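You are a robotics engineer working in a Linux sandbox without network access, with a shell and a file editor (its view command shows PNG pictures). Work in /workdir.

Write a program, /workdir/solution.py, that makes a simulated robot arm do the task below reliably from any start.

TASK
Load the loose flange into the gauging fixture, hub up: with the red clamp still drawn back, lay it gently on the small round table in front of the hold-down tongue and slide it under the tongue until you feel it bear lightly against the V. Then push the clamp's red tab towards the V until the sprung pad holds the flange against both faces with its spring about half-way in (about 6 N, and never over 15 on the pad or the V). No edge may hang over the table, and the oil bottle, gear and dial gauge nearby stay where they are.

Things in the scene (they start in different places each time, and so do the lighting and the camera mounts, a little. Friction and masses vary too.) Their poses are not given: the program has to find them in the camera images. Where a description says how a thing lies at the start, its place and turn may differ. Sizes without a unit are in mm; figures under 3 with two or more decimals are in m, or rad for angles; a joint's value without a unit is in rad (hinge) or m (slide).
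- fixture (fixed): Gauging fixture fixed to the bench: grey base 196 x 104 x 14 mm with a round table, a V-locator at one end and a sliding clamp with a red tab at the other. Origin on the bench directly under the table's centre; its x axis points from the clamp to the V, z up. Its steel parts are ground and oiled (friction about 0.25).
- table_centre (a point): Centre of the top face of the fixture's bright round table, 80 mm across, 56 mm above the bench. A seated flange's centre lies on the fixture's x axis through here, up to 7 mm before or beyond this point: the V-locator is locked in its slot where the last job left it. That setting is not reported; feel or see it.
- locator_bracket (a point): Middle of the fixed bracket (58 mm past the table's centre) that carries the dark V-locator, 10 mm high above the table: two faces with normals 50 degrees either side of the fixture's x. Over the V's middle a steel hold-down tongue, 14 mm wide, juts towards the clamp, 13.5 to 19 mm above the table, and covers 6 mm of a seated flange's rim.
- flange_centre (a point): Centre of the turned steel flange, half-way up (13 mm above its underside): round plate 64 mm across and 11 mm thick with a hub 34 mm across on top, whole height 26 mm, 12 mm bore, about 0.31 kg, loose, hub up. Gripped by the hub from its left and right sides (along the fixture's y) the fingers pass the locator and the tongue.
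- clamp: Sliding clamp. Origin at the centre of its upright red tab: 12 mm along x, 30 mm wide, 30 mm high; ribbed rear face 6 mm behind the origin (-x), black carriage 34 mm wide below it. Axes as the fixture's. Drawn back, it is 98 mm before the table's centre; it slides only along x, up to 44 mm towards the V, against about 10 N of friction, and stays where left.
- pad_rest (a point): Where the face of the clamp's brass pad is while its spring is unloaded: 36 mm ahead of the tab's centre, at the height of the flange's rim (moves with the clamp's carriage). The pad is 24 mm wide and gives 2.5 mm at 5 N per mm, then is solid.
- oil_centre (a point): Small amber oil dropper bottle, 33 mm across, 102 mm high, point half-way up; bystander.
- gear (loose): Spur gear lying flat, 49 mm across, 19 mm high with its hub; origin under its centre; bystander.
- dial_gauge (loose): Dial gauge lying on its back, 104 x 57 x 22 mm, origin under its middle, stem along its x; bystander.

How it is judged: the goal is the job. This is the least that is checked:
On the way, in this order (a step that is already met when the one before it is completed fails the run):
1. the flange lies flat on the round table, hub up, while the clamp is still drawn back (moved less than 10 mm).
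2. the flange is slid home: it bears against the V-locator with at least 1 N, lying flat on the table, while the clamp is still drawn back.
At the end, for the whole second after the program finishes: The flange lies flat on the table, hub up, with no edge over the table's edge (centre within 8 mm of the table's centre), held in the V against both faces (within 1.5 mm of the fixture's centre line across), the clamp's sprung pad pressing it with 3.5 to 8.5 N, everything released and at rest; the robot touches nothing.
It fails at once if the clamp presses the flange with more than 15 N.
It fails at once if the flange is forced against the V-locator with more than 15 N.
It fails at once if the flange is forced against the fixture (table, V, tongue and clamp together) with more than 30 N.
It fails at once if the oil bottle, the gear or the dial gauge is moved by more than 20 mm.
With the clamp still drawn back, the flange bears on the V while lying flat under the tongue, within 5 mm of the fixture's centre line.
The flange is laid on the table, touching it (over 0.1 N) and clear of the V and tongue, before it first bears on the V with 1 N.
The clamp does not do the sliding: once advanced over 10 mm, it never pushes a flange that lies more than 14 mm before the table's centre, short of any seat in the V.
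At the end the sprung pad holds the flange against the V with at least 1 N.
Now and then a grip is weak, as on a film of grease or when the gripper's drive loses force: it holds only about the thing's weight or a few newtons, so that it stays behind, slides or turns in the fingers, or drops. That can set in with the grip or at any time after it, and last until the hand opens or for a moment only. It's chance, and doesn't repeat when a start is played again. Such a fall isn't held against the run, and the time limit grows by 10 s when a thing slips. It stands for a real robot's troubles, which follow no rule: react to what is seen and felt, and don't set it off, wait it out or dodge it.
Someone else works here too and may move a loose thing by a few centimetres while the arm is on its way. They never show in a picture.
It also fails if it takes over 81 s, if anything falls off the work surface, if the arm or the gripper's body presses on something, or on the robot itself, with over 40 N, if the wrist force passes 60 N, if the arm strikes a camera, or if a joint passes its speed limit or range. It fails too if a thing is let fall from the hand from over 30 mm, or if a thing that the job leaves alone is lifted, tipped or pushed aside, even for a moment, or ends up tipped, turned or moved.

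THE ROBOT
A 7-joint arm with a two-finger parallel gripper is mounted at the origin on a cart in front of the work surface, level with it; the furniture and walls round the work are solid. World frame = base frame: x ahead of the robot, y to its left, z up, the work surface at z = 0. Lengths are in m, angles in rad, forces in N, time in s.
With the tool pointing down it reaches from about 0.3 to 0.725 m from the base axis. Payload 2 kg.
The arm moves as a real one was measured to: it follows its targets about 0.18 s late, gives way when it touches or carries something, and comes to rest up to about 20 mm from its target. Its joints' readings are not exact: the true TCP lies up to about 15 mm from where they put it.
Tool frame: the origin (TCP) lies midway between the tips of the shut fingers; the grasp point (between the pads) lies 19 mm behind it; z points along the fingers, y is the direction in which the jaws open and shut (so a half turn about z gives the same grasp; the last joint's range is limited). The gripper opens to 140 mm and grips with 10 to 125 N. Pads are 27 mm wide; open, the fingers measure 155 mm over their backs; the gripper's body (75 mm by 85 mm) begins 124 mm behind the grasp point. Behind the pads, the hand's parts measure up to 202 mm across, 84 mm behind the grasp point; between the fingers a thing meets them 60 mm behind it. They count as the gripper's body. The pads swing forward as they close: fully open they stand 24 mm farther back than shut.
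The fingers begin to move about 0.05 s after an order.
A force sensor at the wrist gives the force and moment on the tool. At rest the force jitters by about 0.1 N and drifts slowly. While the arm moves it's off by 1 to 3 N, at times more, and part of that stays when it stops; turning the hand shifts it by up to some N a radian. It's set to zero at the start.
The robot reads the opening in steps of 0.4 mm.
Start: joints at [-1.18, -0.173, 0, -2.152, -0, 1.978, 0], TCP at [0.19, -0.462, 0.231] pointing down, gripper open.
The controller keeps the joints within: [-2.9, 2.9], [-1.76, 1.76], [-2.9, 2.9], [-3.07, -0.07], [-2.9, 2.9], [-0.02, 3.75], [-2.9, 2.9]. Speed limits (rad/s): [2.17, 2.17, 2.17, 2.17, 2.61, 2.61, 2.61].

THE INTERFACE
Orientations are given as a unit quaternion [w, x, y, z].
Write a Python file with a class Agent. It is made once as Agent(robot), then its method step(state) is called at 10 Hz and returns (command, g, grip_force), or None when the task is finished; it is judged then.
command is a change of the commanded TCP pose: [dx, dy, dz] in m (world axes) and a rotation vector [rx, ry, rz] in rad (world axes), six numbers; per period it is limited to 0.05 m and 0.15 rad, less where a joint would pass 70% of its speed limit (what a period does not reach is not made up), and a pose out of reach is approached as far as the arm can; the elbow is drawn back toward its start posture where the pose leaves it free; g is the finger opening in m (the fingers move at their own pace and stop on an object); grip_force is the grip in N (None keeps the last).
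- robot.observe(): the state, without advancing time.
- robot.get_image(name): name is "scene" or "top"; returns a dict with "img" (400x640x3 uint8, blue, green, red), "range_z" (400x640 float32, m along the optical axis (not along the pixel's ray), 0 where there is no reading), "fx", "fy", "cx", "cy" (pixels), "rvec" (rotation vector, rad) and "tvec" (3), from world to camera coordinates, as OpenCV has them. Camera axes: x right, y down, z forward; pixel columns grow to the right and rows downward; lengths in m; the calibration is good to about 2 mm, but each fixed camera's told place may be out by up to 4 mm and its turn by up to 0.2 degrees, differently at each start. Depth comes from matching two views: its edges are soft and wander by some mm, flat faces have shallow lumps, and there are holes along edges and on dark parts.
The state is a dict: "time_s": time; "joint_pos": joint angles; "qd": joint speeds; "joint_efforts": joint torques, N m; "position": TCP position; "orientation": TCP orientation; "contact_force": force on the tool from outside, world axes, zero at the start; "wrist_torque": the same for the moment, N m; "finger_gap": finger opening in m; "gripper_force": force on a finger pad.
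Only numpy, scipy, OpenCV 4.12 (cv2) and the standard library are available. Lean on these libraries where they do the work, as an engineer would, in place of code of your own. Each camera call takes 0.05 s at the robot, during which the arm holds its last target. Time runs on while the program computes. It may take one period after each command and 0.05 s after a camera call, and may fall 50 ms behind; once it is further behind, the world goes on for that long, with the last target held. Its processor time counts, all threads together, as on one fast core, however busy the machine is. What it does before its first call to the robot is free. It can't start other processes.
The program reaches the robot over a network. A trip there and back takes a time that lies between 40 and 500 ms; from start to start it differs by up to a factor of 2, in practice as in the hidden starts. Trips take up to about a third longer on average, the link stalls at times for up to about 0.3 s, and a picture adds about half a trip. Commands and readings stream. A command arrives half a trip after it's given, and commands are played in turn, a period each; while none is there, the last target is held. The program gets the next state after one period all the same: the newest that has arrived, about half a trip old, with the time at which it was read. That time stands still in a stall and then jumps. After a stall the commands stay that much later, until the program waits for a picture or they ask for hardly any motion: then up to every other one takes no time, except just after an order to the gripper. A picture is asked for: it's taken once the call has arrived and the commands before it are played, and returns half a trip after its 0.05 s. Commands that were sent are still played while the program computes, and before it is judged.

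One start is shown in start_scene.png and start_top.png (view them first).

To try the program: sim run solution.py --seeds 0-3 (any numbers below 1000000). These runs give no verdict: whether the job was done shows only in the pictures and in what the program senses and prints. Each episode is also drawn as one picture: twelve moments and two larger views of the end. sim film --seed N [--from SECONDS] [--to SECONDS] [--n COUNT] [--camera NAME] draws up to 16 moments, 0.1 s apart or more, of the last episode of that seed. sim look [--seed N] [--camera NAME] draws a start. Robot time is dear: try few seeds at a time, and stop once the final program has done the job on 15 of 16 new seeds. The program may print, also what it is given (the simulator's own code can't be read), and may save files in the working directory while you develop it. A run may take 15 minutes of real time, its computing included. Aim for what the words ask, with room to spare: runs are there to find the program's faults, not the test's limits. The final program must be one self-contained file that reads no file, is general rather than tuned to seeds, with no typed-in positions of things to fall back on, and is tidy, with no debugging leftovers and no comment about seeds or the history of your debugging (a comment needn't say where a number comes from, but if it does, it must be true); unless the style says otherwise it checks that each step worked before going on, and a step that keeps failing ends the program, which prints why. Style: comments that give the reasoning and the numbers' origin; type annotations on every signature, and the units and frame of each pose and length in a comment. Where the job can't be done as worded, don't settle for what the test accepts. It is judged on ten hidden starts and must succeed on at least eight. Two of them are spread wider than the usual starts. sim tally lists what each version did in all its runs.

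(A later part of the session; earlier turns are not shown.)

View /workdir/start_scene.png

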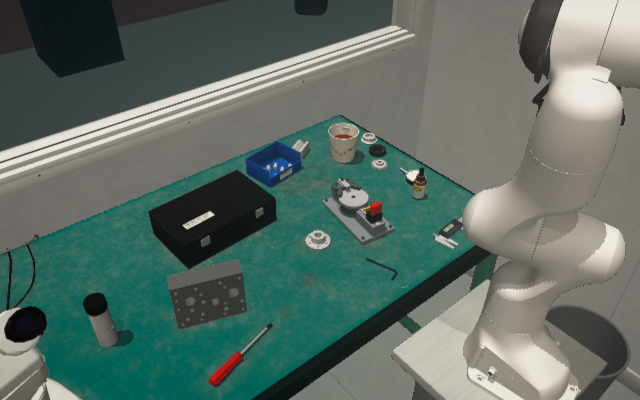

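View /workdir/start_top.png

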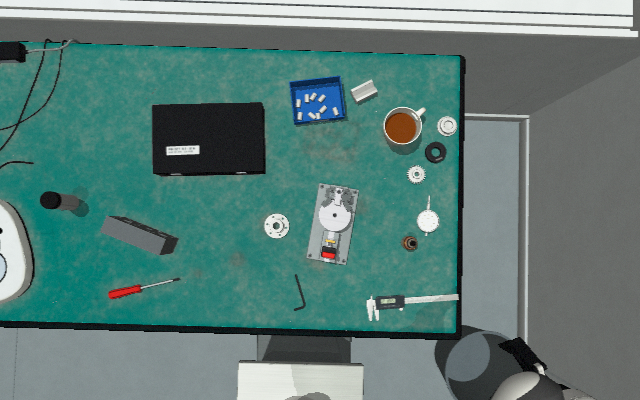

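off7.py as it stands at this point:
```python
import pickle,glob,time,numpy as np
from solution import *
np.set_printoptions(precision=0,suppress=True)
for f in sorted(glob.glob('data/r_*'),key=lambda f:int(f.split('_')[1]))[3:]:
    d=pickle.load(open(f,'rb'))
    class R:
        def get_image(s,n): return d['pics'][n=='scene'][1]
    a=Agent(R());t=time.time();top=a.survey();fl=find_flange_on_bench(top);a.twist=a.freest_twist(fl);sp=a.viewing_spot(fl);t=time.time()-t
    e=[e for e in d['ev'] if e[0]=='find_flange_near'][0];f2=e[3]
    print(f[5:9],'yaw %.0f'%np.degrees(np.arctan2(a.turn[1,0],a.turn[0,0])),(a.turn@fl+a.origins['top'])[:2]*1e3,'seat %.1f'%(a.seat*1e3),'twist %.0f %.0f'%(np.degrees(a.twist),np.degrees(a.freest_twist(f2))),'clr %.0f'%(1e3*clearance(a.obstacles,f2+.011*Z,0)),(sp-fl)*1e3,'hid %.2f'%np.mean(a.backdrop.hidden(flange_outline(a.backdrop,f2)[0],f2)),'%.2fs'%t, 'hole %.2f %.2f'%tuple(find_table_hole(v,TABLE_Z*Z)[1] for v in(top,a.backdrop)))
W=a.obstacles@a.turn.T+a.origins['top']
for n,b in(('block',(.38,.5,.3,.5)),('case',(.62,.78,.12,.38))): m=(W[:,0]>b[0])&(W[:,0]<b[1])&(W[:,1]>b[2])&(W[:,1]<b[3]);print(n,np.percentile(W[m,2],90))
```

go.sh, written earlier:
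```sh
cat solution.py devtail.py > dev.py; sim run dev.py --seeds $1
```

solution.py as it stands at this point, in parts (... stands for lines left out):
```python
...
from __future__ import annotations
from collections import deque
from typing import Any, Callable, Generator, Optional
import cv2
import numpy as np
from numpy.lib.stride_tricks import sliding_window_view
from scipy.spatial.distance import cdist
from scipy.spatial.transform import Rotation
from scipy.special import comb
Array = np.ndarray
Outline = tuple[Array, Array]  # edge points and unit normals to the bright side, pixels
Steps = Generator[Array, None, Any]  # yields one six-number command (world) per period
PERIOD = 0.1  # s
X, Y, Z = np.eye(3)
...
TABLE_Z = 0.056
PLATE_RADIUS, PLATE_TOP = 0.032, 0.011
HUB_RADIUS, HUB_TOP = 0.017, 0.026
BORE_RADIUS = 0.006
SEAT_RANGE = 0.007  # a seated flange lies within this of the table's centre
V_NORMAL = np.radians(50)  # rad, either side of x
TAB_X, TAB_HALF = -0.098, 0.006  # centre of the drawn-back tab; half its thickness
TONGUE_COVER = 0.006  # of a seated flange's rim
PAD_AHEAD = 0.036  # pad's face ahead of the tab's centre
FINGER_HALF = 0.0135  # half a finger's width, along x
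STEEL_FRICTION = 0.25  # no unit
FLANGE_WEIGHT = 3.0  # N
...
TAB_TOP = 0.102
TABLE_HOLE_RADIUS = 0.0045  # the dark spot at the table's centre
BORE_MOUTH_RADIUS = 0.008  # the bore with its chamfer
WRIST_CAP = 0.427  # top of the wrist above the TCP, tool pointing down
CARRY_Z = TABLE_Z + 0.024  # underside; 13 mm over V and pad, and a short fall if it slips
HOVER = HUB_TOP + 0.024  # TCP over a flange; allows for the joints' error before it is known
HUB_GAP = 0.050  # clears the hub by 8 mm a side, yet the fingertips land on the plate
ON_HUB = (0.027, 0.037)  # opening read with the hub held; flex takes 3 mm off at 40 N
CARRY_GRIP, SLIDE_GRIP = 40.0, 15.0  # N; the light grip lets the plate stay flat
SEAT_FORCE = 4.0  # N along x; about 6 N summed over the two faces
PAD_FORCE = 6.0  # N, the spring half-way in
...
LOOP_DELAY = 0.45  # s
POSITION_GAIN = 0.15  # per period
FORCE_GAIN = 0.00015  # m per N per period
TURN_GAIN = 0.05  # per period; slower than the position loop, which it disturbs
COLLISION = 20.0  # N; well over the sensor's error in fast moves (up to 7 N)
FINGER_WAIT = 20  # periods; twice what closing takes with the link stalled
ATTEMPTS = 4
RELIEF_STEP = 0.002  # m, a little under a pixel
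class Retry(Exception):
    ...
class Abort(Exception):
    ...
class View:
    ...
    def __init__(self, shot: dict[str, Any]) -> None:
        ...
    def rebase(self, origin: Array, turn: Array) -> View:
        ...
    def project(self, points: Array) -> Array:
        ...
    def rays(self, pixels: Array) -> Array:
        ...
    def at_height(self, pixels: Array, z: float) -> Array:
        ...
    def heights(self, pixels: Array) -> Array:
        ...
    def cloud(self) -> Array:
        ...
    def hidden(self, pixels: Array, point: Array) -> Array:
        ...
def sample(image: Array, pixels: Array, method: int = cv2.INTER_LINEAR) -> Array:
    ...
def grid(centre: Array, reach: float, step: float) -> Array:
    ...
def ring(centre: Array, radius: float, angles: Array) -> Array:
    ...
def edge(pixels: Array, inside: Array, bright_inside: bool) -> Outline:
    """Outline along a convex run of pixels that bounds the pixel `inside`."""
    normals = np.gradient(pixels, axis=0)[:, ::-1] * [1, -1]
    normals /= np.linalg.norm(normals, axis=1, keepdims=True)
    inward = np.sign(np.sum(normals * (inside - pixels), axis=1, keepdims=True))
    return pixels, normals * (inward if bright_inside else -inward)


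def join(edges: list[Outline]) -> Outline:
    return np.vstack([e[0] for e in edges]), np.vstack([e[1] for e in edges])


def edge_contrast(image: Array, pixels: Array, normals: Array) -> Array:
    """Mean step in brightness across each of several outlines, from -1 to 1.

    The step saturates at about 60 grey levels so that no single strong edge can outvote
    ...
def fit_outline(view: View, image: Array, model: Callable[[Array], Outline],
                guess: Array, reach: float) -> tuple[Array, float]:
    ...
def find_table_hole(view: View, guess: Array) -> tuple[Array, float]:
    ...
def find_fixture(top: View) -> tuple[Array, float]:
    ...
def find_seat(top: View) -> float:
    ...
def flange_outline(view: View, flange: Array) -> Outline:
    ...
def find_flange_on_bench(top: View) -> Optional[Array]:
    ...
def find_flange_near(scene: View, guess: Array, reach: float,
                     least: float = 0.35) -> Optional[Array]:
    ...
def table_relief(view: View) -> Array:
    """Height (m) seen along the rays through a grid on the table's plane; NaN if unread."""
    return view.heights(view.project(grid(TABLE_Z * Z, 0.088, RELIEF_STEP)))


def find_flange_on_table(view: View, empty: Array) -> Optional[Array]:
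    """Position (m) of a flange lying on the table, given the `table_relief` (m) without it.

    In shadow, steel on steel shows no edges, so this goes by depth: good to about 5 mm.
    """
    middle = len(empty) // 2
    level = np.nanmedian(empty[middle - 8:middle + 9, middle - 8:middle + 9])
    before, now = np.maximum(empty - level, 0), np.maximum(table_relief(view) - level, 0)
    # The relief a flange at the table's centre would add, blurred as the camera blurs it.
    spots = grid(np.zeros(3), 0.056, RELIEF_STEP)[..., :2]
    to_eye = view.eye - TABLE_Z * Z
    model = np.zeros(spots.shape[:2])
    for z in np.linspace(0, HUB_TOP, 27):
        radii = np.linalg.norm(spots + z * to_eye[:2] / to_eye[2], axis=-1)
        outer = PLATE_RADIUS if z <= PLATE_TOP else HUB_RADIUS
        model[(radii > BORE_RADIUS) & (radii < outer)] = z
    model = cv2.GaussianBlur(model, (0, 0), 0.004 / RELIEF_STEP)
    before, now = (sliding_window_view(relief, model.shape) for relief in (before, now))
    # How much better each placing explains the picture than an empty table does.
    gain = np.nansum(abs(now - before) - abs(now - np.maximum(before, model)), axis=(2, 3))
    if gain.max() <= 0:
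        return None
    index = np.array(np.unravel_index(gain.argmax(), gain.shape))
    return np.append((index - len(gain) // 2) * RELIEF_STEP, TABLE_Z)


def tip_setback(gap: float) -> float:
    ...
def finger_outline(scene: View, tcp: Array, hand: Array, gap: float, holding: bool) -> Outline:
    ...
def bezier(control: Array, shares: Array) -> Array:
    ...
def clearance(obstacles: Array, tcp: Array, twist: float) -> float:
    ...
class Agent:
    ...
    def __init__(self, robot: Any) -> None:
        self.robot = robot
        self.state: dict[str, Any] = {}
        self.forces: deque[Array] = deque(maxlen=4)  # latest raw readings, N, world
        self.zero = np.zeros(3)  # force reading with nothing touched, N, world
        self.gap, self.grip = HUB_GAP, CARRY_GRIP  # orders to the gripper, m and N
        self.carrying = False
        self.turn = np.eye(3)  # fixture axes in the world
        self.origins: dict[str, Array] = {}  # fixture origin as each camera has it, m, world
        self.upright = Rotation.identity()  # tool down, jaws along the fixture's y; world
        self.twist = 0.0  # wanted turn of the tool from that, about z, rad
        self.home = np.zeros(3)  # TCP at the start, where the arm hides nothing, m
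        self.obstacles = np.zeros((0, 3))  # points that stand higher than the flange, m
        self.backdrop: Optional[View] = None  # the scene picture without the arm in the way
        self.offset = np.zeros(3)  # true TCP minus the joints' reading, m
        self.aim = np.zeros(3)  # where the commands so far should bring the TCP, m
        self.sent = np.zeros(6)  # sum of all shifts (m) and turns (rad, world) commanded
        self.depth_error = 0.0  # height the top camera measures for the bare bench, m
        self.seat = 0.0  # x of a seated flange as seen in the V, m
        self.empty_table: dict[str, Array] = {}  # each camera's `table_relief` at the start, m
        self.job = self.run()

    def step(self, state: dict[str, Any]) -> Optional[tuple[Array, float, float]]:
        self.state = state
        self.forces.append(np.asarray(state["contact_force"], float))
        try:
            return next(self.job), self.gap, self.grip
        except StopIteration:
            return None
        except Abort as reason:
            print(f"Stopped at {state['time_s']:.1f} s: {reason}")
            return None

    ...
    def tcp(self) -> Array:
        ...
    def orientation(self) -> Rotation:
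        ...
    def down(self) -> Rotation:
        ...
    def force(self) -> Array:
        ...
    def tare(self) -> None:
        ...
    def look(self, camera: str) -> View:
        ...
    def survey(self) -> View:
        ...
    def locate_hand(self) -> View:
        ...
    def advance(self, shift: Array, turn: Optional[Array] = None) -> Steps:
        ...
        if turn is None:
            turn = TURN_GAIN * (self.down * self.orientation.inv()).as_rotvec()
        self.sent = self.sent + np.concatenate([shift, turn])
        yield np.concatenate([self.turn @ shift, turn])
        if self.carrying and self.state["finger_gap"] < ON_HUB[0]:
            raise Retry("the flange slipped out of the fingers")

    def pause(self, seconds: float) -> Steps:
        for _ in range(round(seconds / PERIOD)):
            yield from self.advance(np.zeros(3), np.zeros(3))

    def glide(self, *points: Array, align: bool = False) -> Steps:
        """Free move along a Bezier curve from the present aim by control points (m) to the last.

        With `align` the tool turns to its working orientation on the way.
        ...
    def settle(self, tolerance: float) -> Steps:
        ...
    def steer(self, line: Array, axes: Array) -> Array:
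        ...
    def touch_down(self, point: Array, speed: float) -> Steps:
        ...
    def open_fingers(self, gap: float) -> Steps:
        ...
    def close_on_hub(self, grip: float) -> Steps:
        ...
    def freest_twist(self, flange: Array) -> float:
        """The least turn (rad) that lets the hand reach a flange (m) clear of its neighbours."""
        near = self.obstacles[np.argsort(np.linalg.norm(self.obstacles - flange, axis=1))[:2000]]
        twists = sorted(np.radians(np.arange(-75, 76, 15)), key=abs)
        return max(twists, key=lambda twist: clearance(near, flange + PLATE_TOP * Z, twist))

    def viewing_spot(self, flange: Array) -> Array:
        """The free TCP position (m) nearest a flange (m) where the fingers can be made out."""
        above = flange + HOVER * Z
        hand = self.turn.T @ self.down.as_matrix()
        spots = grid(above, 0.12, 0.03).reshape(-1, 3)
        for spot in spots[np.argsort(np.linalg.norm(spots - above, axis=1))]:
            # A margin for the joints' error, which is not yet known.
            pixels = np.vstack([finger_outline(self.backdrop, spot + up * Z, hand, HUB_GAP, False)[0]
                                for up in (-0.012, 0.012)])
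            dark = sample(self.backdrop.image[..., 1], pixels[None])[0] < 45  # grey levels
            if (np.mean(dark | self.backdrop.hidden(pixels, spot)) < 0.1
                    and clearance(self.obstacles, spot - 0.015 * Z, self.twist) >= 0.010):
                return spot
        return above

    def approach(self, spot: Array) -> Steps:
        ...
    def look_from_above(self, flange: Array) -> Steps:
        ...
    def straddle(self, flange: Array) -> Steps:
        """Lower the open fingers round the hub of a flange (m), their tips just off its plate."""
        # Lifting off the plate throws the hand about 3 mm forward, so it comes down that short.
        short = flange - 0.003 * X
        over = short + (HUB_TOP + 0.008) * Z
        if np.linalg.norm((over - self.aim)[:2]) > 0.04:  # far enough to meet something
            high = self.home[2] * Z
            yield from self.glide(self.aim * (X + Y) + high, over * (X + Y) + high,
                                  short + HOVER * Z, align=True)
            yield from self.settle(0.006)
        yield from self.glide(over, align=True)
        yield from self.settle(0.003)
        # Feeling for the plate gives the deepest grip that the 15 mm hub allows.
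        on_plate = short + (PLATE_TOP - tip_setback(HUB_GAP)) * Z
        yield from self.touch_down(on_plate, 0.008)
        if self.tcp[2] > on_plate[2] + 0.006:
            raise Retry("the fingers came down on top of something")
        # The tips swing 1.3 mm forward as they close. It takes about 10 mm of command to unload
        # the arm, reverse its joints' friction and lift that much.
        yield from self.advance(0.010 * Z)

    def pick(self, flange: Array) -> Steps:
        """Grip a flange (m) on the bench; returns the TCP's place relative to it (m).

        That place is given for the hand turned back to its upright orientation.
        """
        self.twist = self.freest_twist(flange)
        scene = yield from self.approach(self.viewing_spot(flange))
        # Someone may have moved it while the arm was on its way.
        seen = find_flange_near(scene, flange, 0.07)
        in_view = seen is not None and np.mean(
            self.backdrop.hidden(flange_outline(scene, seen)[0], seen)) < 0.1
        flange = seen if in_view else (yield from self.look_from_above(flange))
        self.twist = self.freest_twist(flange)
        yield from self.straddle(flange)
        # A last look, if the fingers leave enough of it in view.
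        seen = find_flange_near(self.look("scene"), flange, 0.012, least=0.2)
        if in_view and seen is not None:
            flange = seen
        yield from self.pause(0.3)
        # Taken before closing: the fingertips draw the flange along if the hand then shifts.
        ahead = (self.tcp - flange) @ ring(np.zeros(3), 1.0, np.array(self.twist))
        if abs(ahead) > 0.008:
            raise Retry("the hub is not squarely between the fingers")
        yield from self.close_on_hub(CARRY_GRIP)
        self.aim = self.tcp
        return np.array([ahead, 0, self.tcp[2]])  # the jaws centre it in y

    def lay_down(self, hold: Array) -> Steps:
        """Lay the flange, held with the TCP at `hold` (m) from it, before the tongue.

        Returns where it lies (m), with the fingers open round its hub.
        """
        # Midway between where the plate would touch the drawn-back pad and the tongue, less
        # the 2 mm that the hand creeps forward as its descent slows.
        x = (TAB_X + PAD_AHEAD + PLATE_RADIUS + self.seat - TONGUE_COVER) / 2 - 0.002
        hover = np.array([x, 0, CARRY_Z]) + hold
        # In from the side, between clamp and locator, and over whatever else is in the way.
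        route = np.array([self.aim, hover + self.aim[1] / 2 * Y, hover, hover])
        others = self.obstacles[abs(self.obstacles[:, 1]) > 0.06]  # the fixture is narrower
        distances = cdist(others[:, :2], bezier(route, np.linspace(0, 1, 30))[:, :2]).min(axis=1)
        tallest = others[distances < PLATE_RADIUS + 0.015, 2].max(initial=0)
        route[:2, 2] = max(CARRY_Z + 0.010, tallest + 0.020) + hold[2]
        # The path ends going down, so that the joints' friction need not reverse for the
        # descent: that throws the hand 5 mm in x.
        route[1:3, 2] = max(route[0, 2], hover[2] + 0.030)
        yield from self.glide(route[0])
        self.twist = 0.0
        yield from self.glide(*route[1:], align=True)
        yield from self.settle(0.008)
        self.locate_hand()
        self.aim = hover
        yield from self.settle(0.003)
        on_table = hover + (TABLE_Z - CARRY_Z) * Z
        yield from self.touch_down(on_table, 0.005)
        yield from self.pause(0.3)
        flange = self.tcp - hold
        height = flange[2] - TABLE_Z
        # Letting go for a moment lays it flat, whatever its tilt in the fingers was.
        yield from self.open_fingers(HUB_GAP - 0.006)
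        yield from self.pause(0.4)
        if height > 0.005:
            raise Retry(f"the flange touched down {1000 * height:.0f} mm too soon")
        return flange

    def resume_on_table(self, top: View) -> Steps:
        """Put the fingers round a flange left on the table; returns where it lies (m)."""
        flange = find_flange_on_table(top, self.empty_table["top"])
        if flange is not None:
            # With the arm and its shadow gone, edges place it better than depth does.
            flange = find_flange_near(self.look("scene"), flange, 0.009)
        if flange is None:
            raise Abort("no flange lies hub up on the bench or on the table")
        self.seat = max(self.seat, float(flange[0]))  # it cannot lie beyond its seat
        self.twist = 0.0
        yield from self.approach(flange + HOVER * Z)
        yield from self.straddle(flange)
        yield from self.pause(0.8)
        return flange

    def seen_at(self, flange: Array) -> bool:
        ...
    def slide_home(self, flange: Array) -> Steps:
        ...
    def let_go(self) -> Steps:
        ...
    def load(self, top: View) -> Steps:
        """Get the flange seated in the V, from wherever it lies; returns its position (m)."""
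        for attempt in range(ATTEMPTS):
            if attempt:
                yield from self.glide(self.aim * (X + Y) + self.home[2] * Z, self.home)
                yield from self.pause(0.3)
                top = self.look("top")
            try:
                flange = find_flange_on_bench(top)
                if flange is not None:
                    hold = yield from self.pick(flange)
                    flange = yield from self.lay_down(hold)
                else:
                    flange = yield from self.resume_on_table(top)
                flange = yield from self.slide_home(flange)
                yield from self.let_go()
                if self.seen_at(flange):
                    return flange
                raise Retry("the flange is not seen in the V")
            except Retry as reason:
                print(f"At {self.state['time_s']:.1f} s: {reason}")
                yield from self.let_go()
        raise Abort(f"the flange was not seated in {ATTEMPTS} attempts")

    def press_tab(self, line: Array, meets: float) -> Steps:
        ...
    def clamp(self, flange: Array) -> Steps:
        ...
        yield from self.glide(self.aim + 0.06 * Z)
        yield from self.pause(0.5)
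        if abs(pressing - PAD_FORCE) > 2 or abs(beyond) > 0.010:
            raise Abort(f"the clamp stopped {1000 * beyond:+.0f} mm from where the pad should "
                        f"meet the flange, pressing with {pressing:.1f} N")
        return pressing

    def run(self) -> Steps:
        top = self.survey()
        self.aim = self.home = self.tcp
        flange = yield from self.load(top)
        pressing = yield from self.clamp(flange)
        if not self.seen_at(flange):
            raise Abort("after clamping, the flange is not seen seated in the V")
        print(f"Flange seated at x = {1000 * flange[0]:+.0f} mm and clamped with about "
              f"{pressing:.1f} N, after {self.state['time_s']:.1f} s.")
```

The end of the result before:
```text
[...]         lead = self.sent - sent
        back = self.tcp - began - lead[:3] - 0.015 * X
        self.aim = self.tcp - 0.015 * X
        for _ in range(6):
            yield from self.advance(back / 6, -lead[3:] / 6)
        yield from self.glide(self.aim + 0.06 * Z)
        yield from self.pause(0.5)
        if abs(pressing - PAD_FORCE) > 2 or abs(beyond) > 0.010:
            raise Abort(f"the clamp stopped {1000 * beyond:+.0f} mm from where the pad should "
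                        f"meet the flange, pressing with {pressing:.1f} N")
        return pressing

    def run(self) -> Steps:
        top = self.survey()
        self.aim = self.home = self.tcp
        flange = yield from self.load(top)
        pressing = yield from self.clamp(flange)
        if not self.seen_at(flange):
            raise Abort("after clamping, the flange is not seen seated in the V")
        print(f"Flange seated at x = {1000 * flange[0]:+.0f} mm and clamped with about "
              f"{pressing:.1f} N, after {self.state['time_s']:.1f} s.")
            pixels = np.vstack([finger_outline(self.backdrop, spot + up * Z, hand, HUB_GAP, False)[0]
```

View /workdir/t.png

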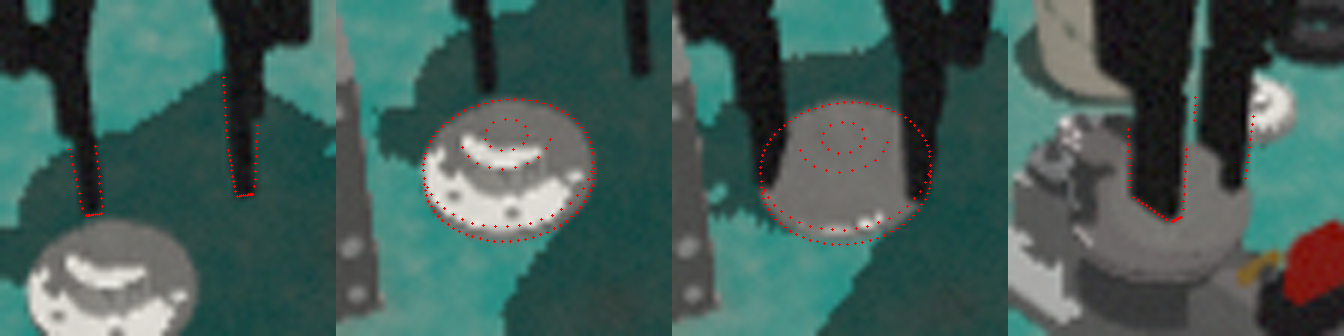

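```bash
cd /workdir; python3 - <<'E'
s=open('solution.py').read()
def rep(a,b):
    global s
    assert a in s,a
    s=s.replace(a,b)
rep('''            pixels = np.vstack([finger_outline(self.backdrop, spot + up * Z, hand, HUB_GAP, False)[0]
                                for up in (-0.012, 0.012)])
''','''            pixels, _ = join([finger_outline(self.backdrop, spot + up * Z, hand, HUB_GAP, False)
                              for up in (-0.012, 0.012)])
''')
rep('''        """The least turn (rad) that lets the hand reach a flange (m) clear of its neighbours."""''','''        """The twist (rad) nearest the present one that keeps the hand clear at a flange (m)."""''')
rep("twists = sorted(np.radians(np.arange(-75, 76, 15)), key=abs)","twists = sorted(np.radians(np.arange(-75, 76, 15)), key=lambda t: abs(t - self.twist))")
rep('''        if np.linalg.norm((over - self.aim)[:2]) > 0.04:  # far enough to meet something
''','''        # A long way or a large turn (rad) could meet something down here: go over the top.
        if (np.linalg.norm((over - self.aim)[:2]) > 0.04
                or (self.down * self.orientation.inv()).magnitude() > 0.35):
''')
rep('''                yield from self.glide(self.aim * (X + Y) + self.home[2] * Z, self.home)
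''','''                self.twist = 0.0
                yield from self.glide(self.aim * (X + Y) + self.home[2] * Z, self.home, align=True)
''')
rep('''        self.twist = 0.0
        yield from self.approach(flange + HOVER''','''        yield from self.approach(flange + HOVER''')
rep("so this goes by depth: good to about 5 mm.","so this goes by depth, which is soft: it is\n    good to about 5 mm from the top camera and 10 mm from the scene camera.")
rep('''        ahead = (self.tcp - flange) @ ring(np.zeros(3), 1.0, np.array(self.twist))
''','''        ahead = (self.tcp - flange) @ [np.cos(self.twist), np.sin(self.twist), 0]  # m
''')
rep('''def join(edges: list[Outline]) -> Outline:
''','''def join(edges: list[Outline]) -> Outline:
    """Several outlines as one."""
''')
rep('''    def pause(self, seconds: float) -> Steps:
''','''    def pause(self, seconds: float) -> Steps:
        """Hold the target for a time (s)."""
''')
rep('''    def run(self) -> Steps:
''','''    def run(self) -> Steps:
        """The whole job."""
''')
rep('''Optional[tuple[Array, float, float]]:
''','''Optional[tuple[Array, float, float]]:
        """The next command (m and rad, world), opening (m) and grip (N); None at the end."""
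''')
open('solution.py','w').write(s)
E
awk 'length>100' solution.py; python3 off7.py | tail -8; sim run solution.py --seeds 100-107
```

```text
r_27 yaw 8 [428. 187.] seat 2.8 twist 0 0 clr 10 [ 0.  0. 50.] hid 0.00 0.05s hole 0.99 0.97
r_28 yaw -7 [538. 246.] seat -4.8 twist 0 0 clr 10 [ 0.  0. 50.] hid 0.00 0.04s hole 0.98 0.94
r_29 yaw -7 [538. 246.] seat -4.8 twist 0 0 clr 10 [ 0.  0. 50.] hid 0.00 0.04s hole 0.98 0.94
r_30 yaw 2 [459. 240.] seat -3.3 twist -30 -45 clr -13 [ 0.  0. 50.] hid 0.00 0.04s hole 0.97 0.96
r_31 yaw -7 [396. 267.] seat -4.8 twist 15 15 clr 4 [ 0.  0. 50.] hid 0.00 0.05s hole 0.99 0.96
r_32 yaw 10 [539. 326.] seat 3.3 twist 0 0 clr 10 [-30. -60.  50.] hid 0.70 0.07s hole 0.98 0.95
block 0.13043932302060493
case 0.08542477359735656
seed 100: ran (43.02 s, 0.34 s of it while the program computed)
  peaks (forces smoothed over 0.04 s; joint_speed as a share of its limit): {'wrist_N': 15.6, 'joint_speed': 0.34}
  printed:
    Flange seated at x = +5 mm and clamped with about 5.4 N, after 41.3 s.
seed 101: ran (44.27 s, 0.39 s of it while the program computed)
  peaks (forces smoothed over 0.04 s; joint_speed as a share of its limit): {'wrist_N': 15.61, 'joint_speed': 0.36}
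  printed:
    Flange seated at x = -2 mm and clamped with about 5.3 N, after 42.5 s.
seed 102: ran (62.03 s, 0.23 s of it while the program computed)
  peaks (forces smoothed over 0.04 s; joint_speed as a share of its limit): {'wrist_N': 15.81, 'joint_speed': 0.44}; upsets: ['flange was moved 26 mm at 2.3 s']
  printed:
    At 11.9 s: the flange slipped out of the fingers
    Flange seated at x = +4 mm and clamped with about 5.4 N, after 60.4 s.
seed 103: ran (63.68 s, 0.55 s of it while the program computed)
  peaks (forces smoothed over 0.04 s; joint_speed as a share of its limit): {'wrist_N': 15.86, 'joint_speed': 0.42}; upsets: ['flange was moved 18 mm at 2.3 s']
  printed:
    At 26.5 s: the fingers slid along the hub instead of feeling the V
    Flange seated at x = +3 mm and clamped with about 5.4 N, after 61.9 s.
seed 104: ran (59.94 s, 0.47 s of it while the program computed)
  peaks (forces smoothed over 0.04 s; joint_speed as a share of its limit): {'wrist_N': 15.74, 'joint_speed': 0.48}
  printed:
    At 10.8 s: the flange slipped out of the fingers
    Flange seated at x = +0 mm and clamped with about 5.3 N, after 58.3 s.
seed 105: ran (44.38 s, 0.08 s of it while the program computed)
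  peaks (forces smoothed over 0.04 s; joint_speed as a share of its limit): {'wrist_N': 16.04, 'joint_speed': 0.34}; upsets: ['flange was moved 29 mm at 2.6 s']
  printed:
    Flange seated at x = -2 mm and clamped with about 5.4 N, after 42.7 s.
seed 106: ran (43.41 s, 0.34 s of it while the program computed)
  peaks (forces smoothed over 0.04 s; joint_speed as a share of its limit): {'wrist_N': 15.66, 'joint_speed': 0.38}
  printed:
    Flange seated at x = +4 mm and clamped with about 5.3 N, after 41.6 s.
seed 107: ran (44.48 s, 0.3 s of it while the program computed)
  peaks (forces smoothed over 0.04 s; joint_speed as a share of its limit): {'wrist_N': 15.91, 'joint_speed': 0.34}
  printed:
    Flange seated at x = -0 mm and clamped with about 5.3 N, after 42.7 s.
seed 100 drawn, picture: /workdir/pics/film_43_100.png
seed 101 drawn, picture: /workdir/pics/film_43_101.png
seed 102 drawn, picture: /workdir/pics/film_43_102.png
seed 103 drawn, picture: /workdir/pics/film_43_103.png
seed 104 drawn, picture: /workdir/pics/film_43_104.png
seed 105 drawn, picture: /workdir/pics/film_43_105.png
seed 106 drawn, picture: /workdir/pics/film_43_106.png
seed 107 drawn, picture: /workdir/pics/film_43_107.png
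8 run
```

```bash
cd /workdir; sim run solution.py --seeds 108-115 | grep -v drawn; sim tally | tail -3; python3 - <<'E'
import cv2,glob,numpy as np
T=[]
for s in range(100,116):
    im=cv2.imread(sorted(glob.glob(f'pics/film_*_{s}.png'))[-1])[675:,600:].astype(int)
    b,g,r=im.transpose(2,0,1);m=(r>2.5*g)&(r>2.5*b)&(r>70);m[280:]=0;m[:,:200]=0
    n,l,st,c=cv2.connectedComponentsWithStats(m.astype(np.uint8));x,y=c[1+st[1:,4].argmax()].astype(int)
    t=cv2.resize(im[y-45:y+30,x-55:x+35].astype(np.uint8),None,fx=4.4,fy=4.4,interpolation=cv2.INTER_CUBIC);cv2.putText(t,str(s),(5,20),0,.7,(0,255,255),2);T.append(t)
cv2.imwrite('t.png',np.vstack([np.hstack(T[i:i+4]) for i in range(0,16,4)]))
E
```

View /workdir/t.png

```text
seed 108: ran (46.04 s, 0.24 s of it while the program computed)
  peaks (forces smoothed over 0.04 s; joint_speed as a share of its limit): {'wrist_N': 15.6, 'joint_speed': 0.4}; upsets: ['flange was moved 27 mm at 2.5 s']
  printed:
    Flange seated at x = -3 mm and clamped with about 5.4 N, after 44.2 s.
seed 109: ran (41.9 s, 0.25 s of it while the program computed)
  peaks (forces smoothed over 0.04 s; joint_speed as a share of its limit): {'wrist_N': 15.81, 'joint_speed': 0.35}
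  printed:
    Flange seated at x = +0 mm and clamped with about 5.4 N, after 40.2 s.
seed 110: ran (44.14 s, 0.2 s of it while the program computed)
  peaks (forces smoothed over 0.04 s; joint_speed as a share of its limit): {'wrist_N': 15.57, 'joint_speed': 0.33}
  printed:
    Flange seated at x = -6 mm and clamped with about 5.3 N, after 42.3 s.
seed 111: ran (30.54 s, 0.23 s of it while the program computed)
  peaks (forces smoothed over 0.04 s; joint_speed as a share of its limit): {'wrist_N': 9.08, 'joint_speed': 0.34}
  printed:
    At 24.4 s: the flange slipped out of the fingers
    Stopped at 28.6 s: no flange lies hub up on the bench or on the table
seed 112: ran (43.96 s, 0.25 s of it while the program computed)
  peaks (forces smoothed over 0.04 s; joint_speed as a share of its limit): {'wrist_N': 16.1, 'joint_speed': 0.35}
  printed:
    Flange seated at x = -7 mm and clamped with about 5.3 N, after 42.2 s.
seed 113: ran (43.61 s, 0.27 s of it while the program computed)
  peaks (forces smoothed over 0.04 s; joint_speed as a share of its limit): {'wrist_N': 15.7, 'joint_speed': 0.35}
  printed:
    Flange seated at x = +0 mm and clamped with about 5.3 N, after 41.9 s.
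seed 114: ran (42.85 s, 0.3 s of it while the program computed)
  peaks (forces smoothed over 0.04 s; joint_speed as a share of its limit): {'wrist_N': 15.47, 'joint_speed': 0.32}
  printed:
    Flange seated at x = -0 mm and clamped with about 5.3 N, after 41.2 s.
seed 115: ran (44.13 s, 0.35 s of it while the program computed)
  peaks (forces smoothed over 0.04 s; joint_speed as a share of its limit): {'wrist_N': 15.63, 'joint_speed': 0.31}
  printed:
    Flange seated at x = -8 mm and clamped with about 5.4 N, after 42.3 s.
8 run
version 13, dev.py: 4 runs, on seeds 9,12-14; peak wrist force 16 N, highest fall 0 mm, largest shift of a thing to be left alone 0 mm
version 14, dev.py: 4 runs, on seeds 3,5,13-14; peak wrist force 16 N, highest fall 0 mm, largest shift of a thing to be left alone 0 mm
version 15, solution.py as it stands: 16 runs, on seeds 100-115; peak wrist force 16 N, highest fall 0 mm, largest shift of a thing to be left alone 0 mm
```

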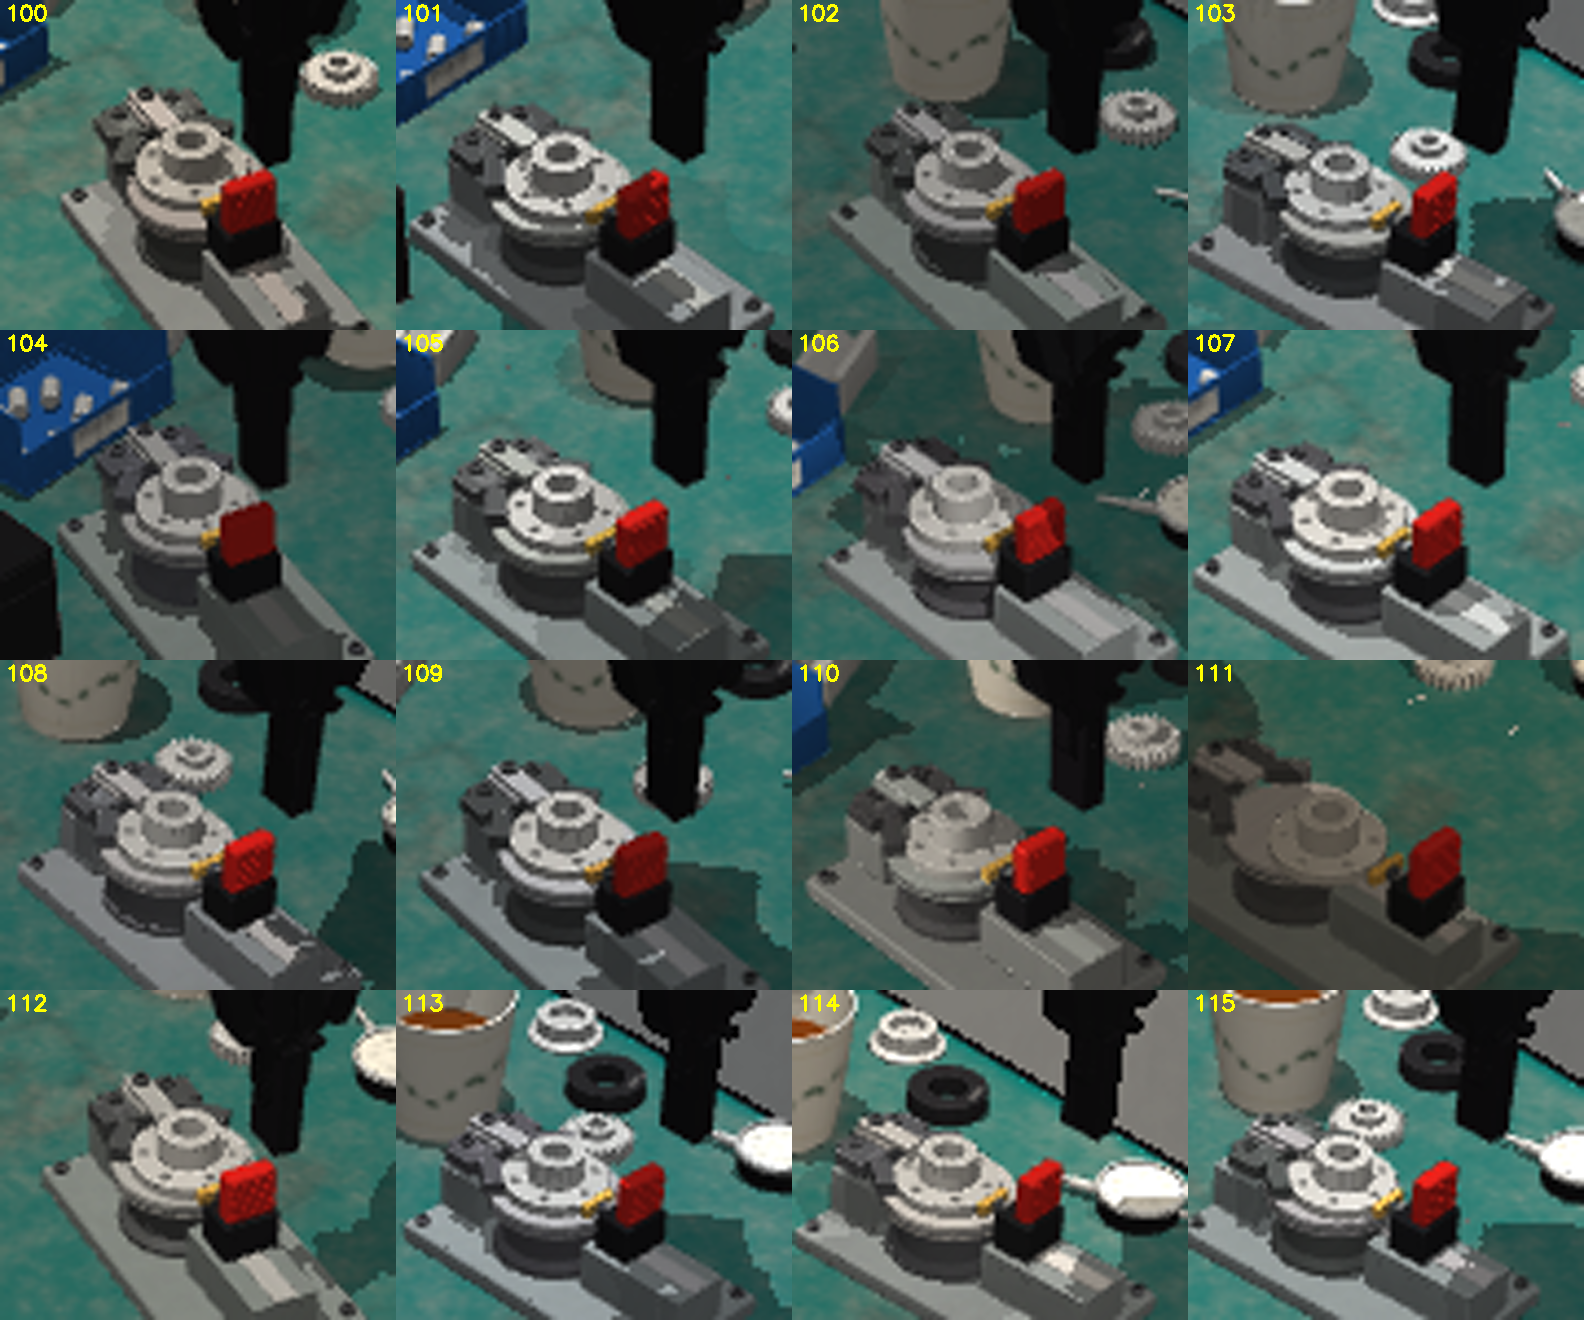

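```bash
cd /workdir; sim film --seed 111 --from 21.5 --to 26 --n 16; python3 - <<'E'
import cv2,glob,os,numpy as np
im=cv2.imread(max(glob.glob('pics/part_*_111.png'),key=os.path.getmtime));h,w=im.shape[0]//4,im.shape[1]//4
T=[cv2.resize(np.clip(im[r*h+75:r*h+135,c*w+135:c*w+195]*2.,0,255).astype(np.uint8),None,fx=4,fy=4,interpolation=cv2.INTER_CUBIC) for r in range(4) for c in range(4)]
a=np.vstack([np.hstack(T[i:i+4]) for i in range(0,16,4)]);e=cv2.imread(sorted(glob.glob('pics/film_*_111.png'))[-1])[675:,:600]
cv2.imwrite('t.png',np.hstack([a,cv2.resize(e[130:290,280:400],(720,960),interpolation=cv2.INTER_CUBIC)]))
E
mkdir -p dev && mv probe*.py v*.py off*.py kin.py show.py sum.py lift.py exp.py dev.py devtail.py go.sh dev/; ls; sim tally | tail -1
```

View /workdir/t.png

```text
picture: /workdir/pics/part_1_111.png
data
dev
pics
s.png
solution.py
start_scene.png
start_top.png
t.png
t1.png
version 15, solution.py as it stands: 16 runs, on seeds 100-115; peak wrist force 16 N, highest fall 0 mm, largest shift of a thing to be left alone 0 mm
```

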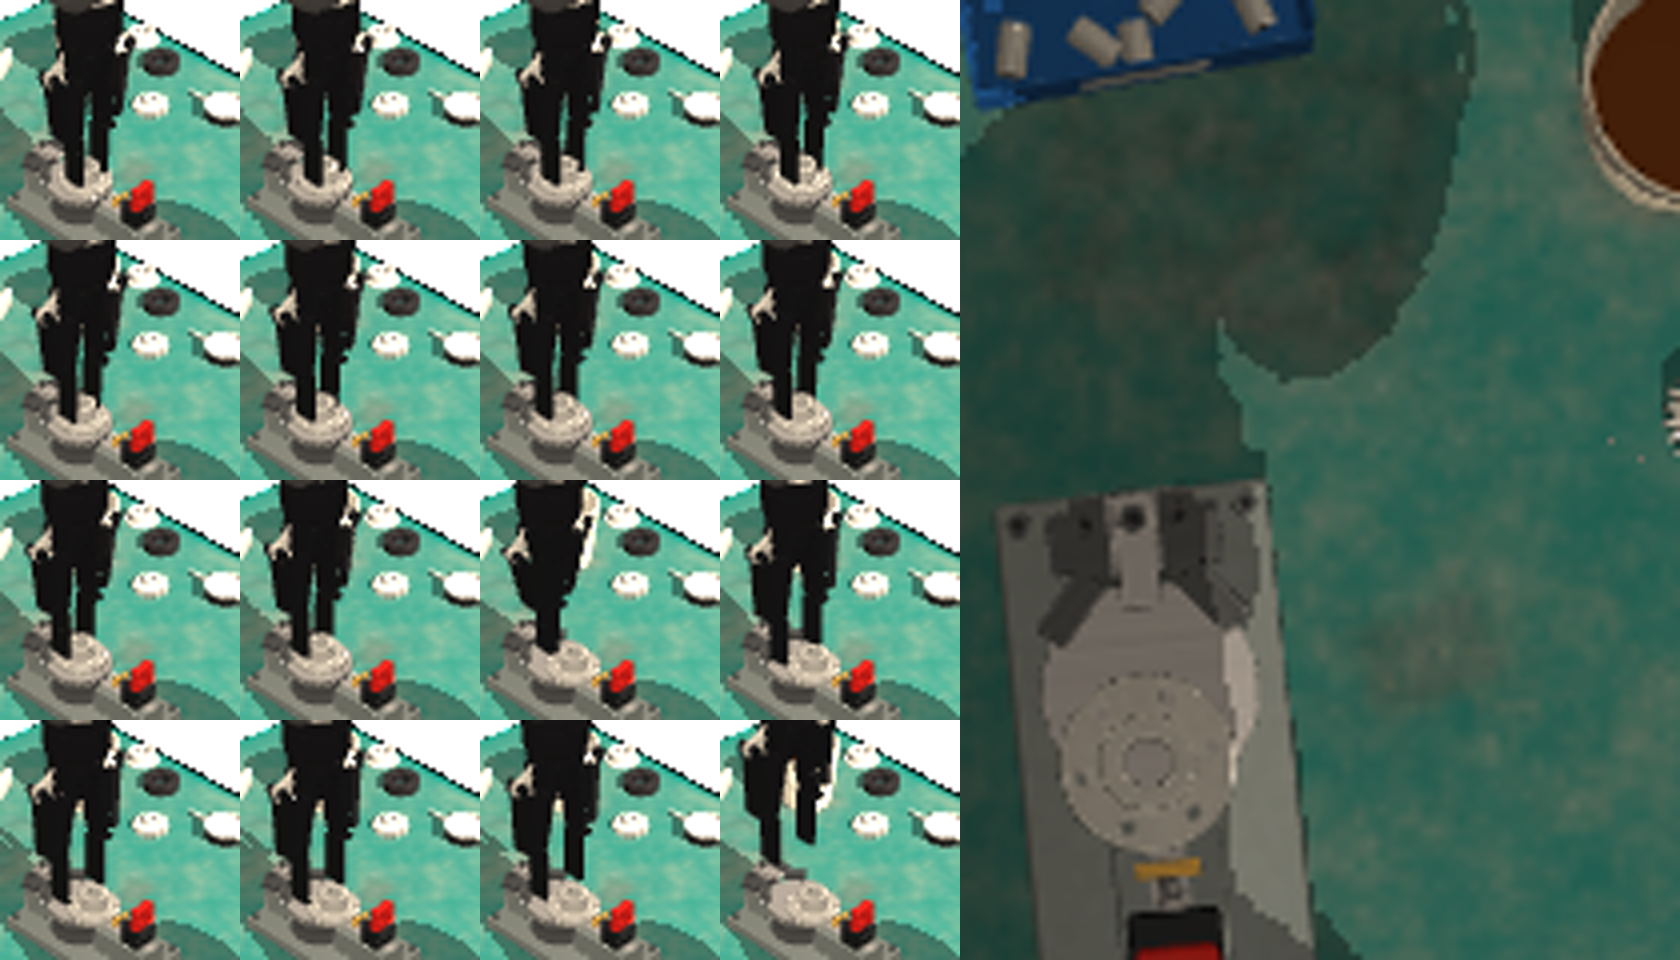

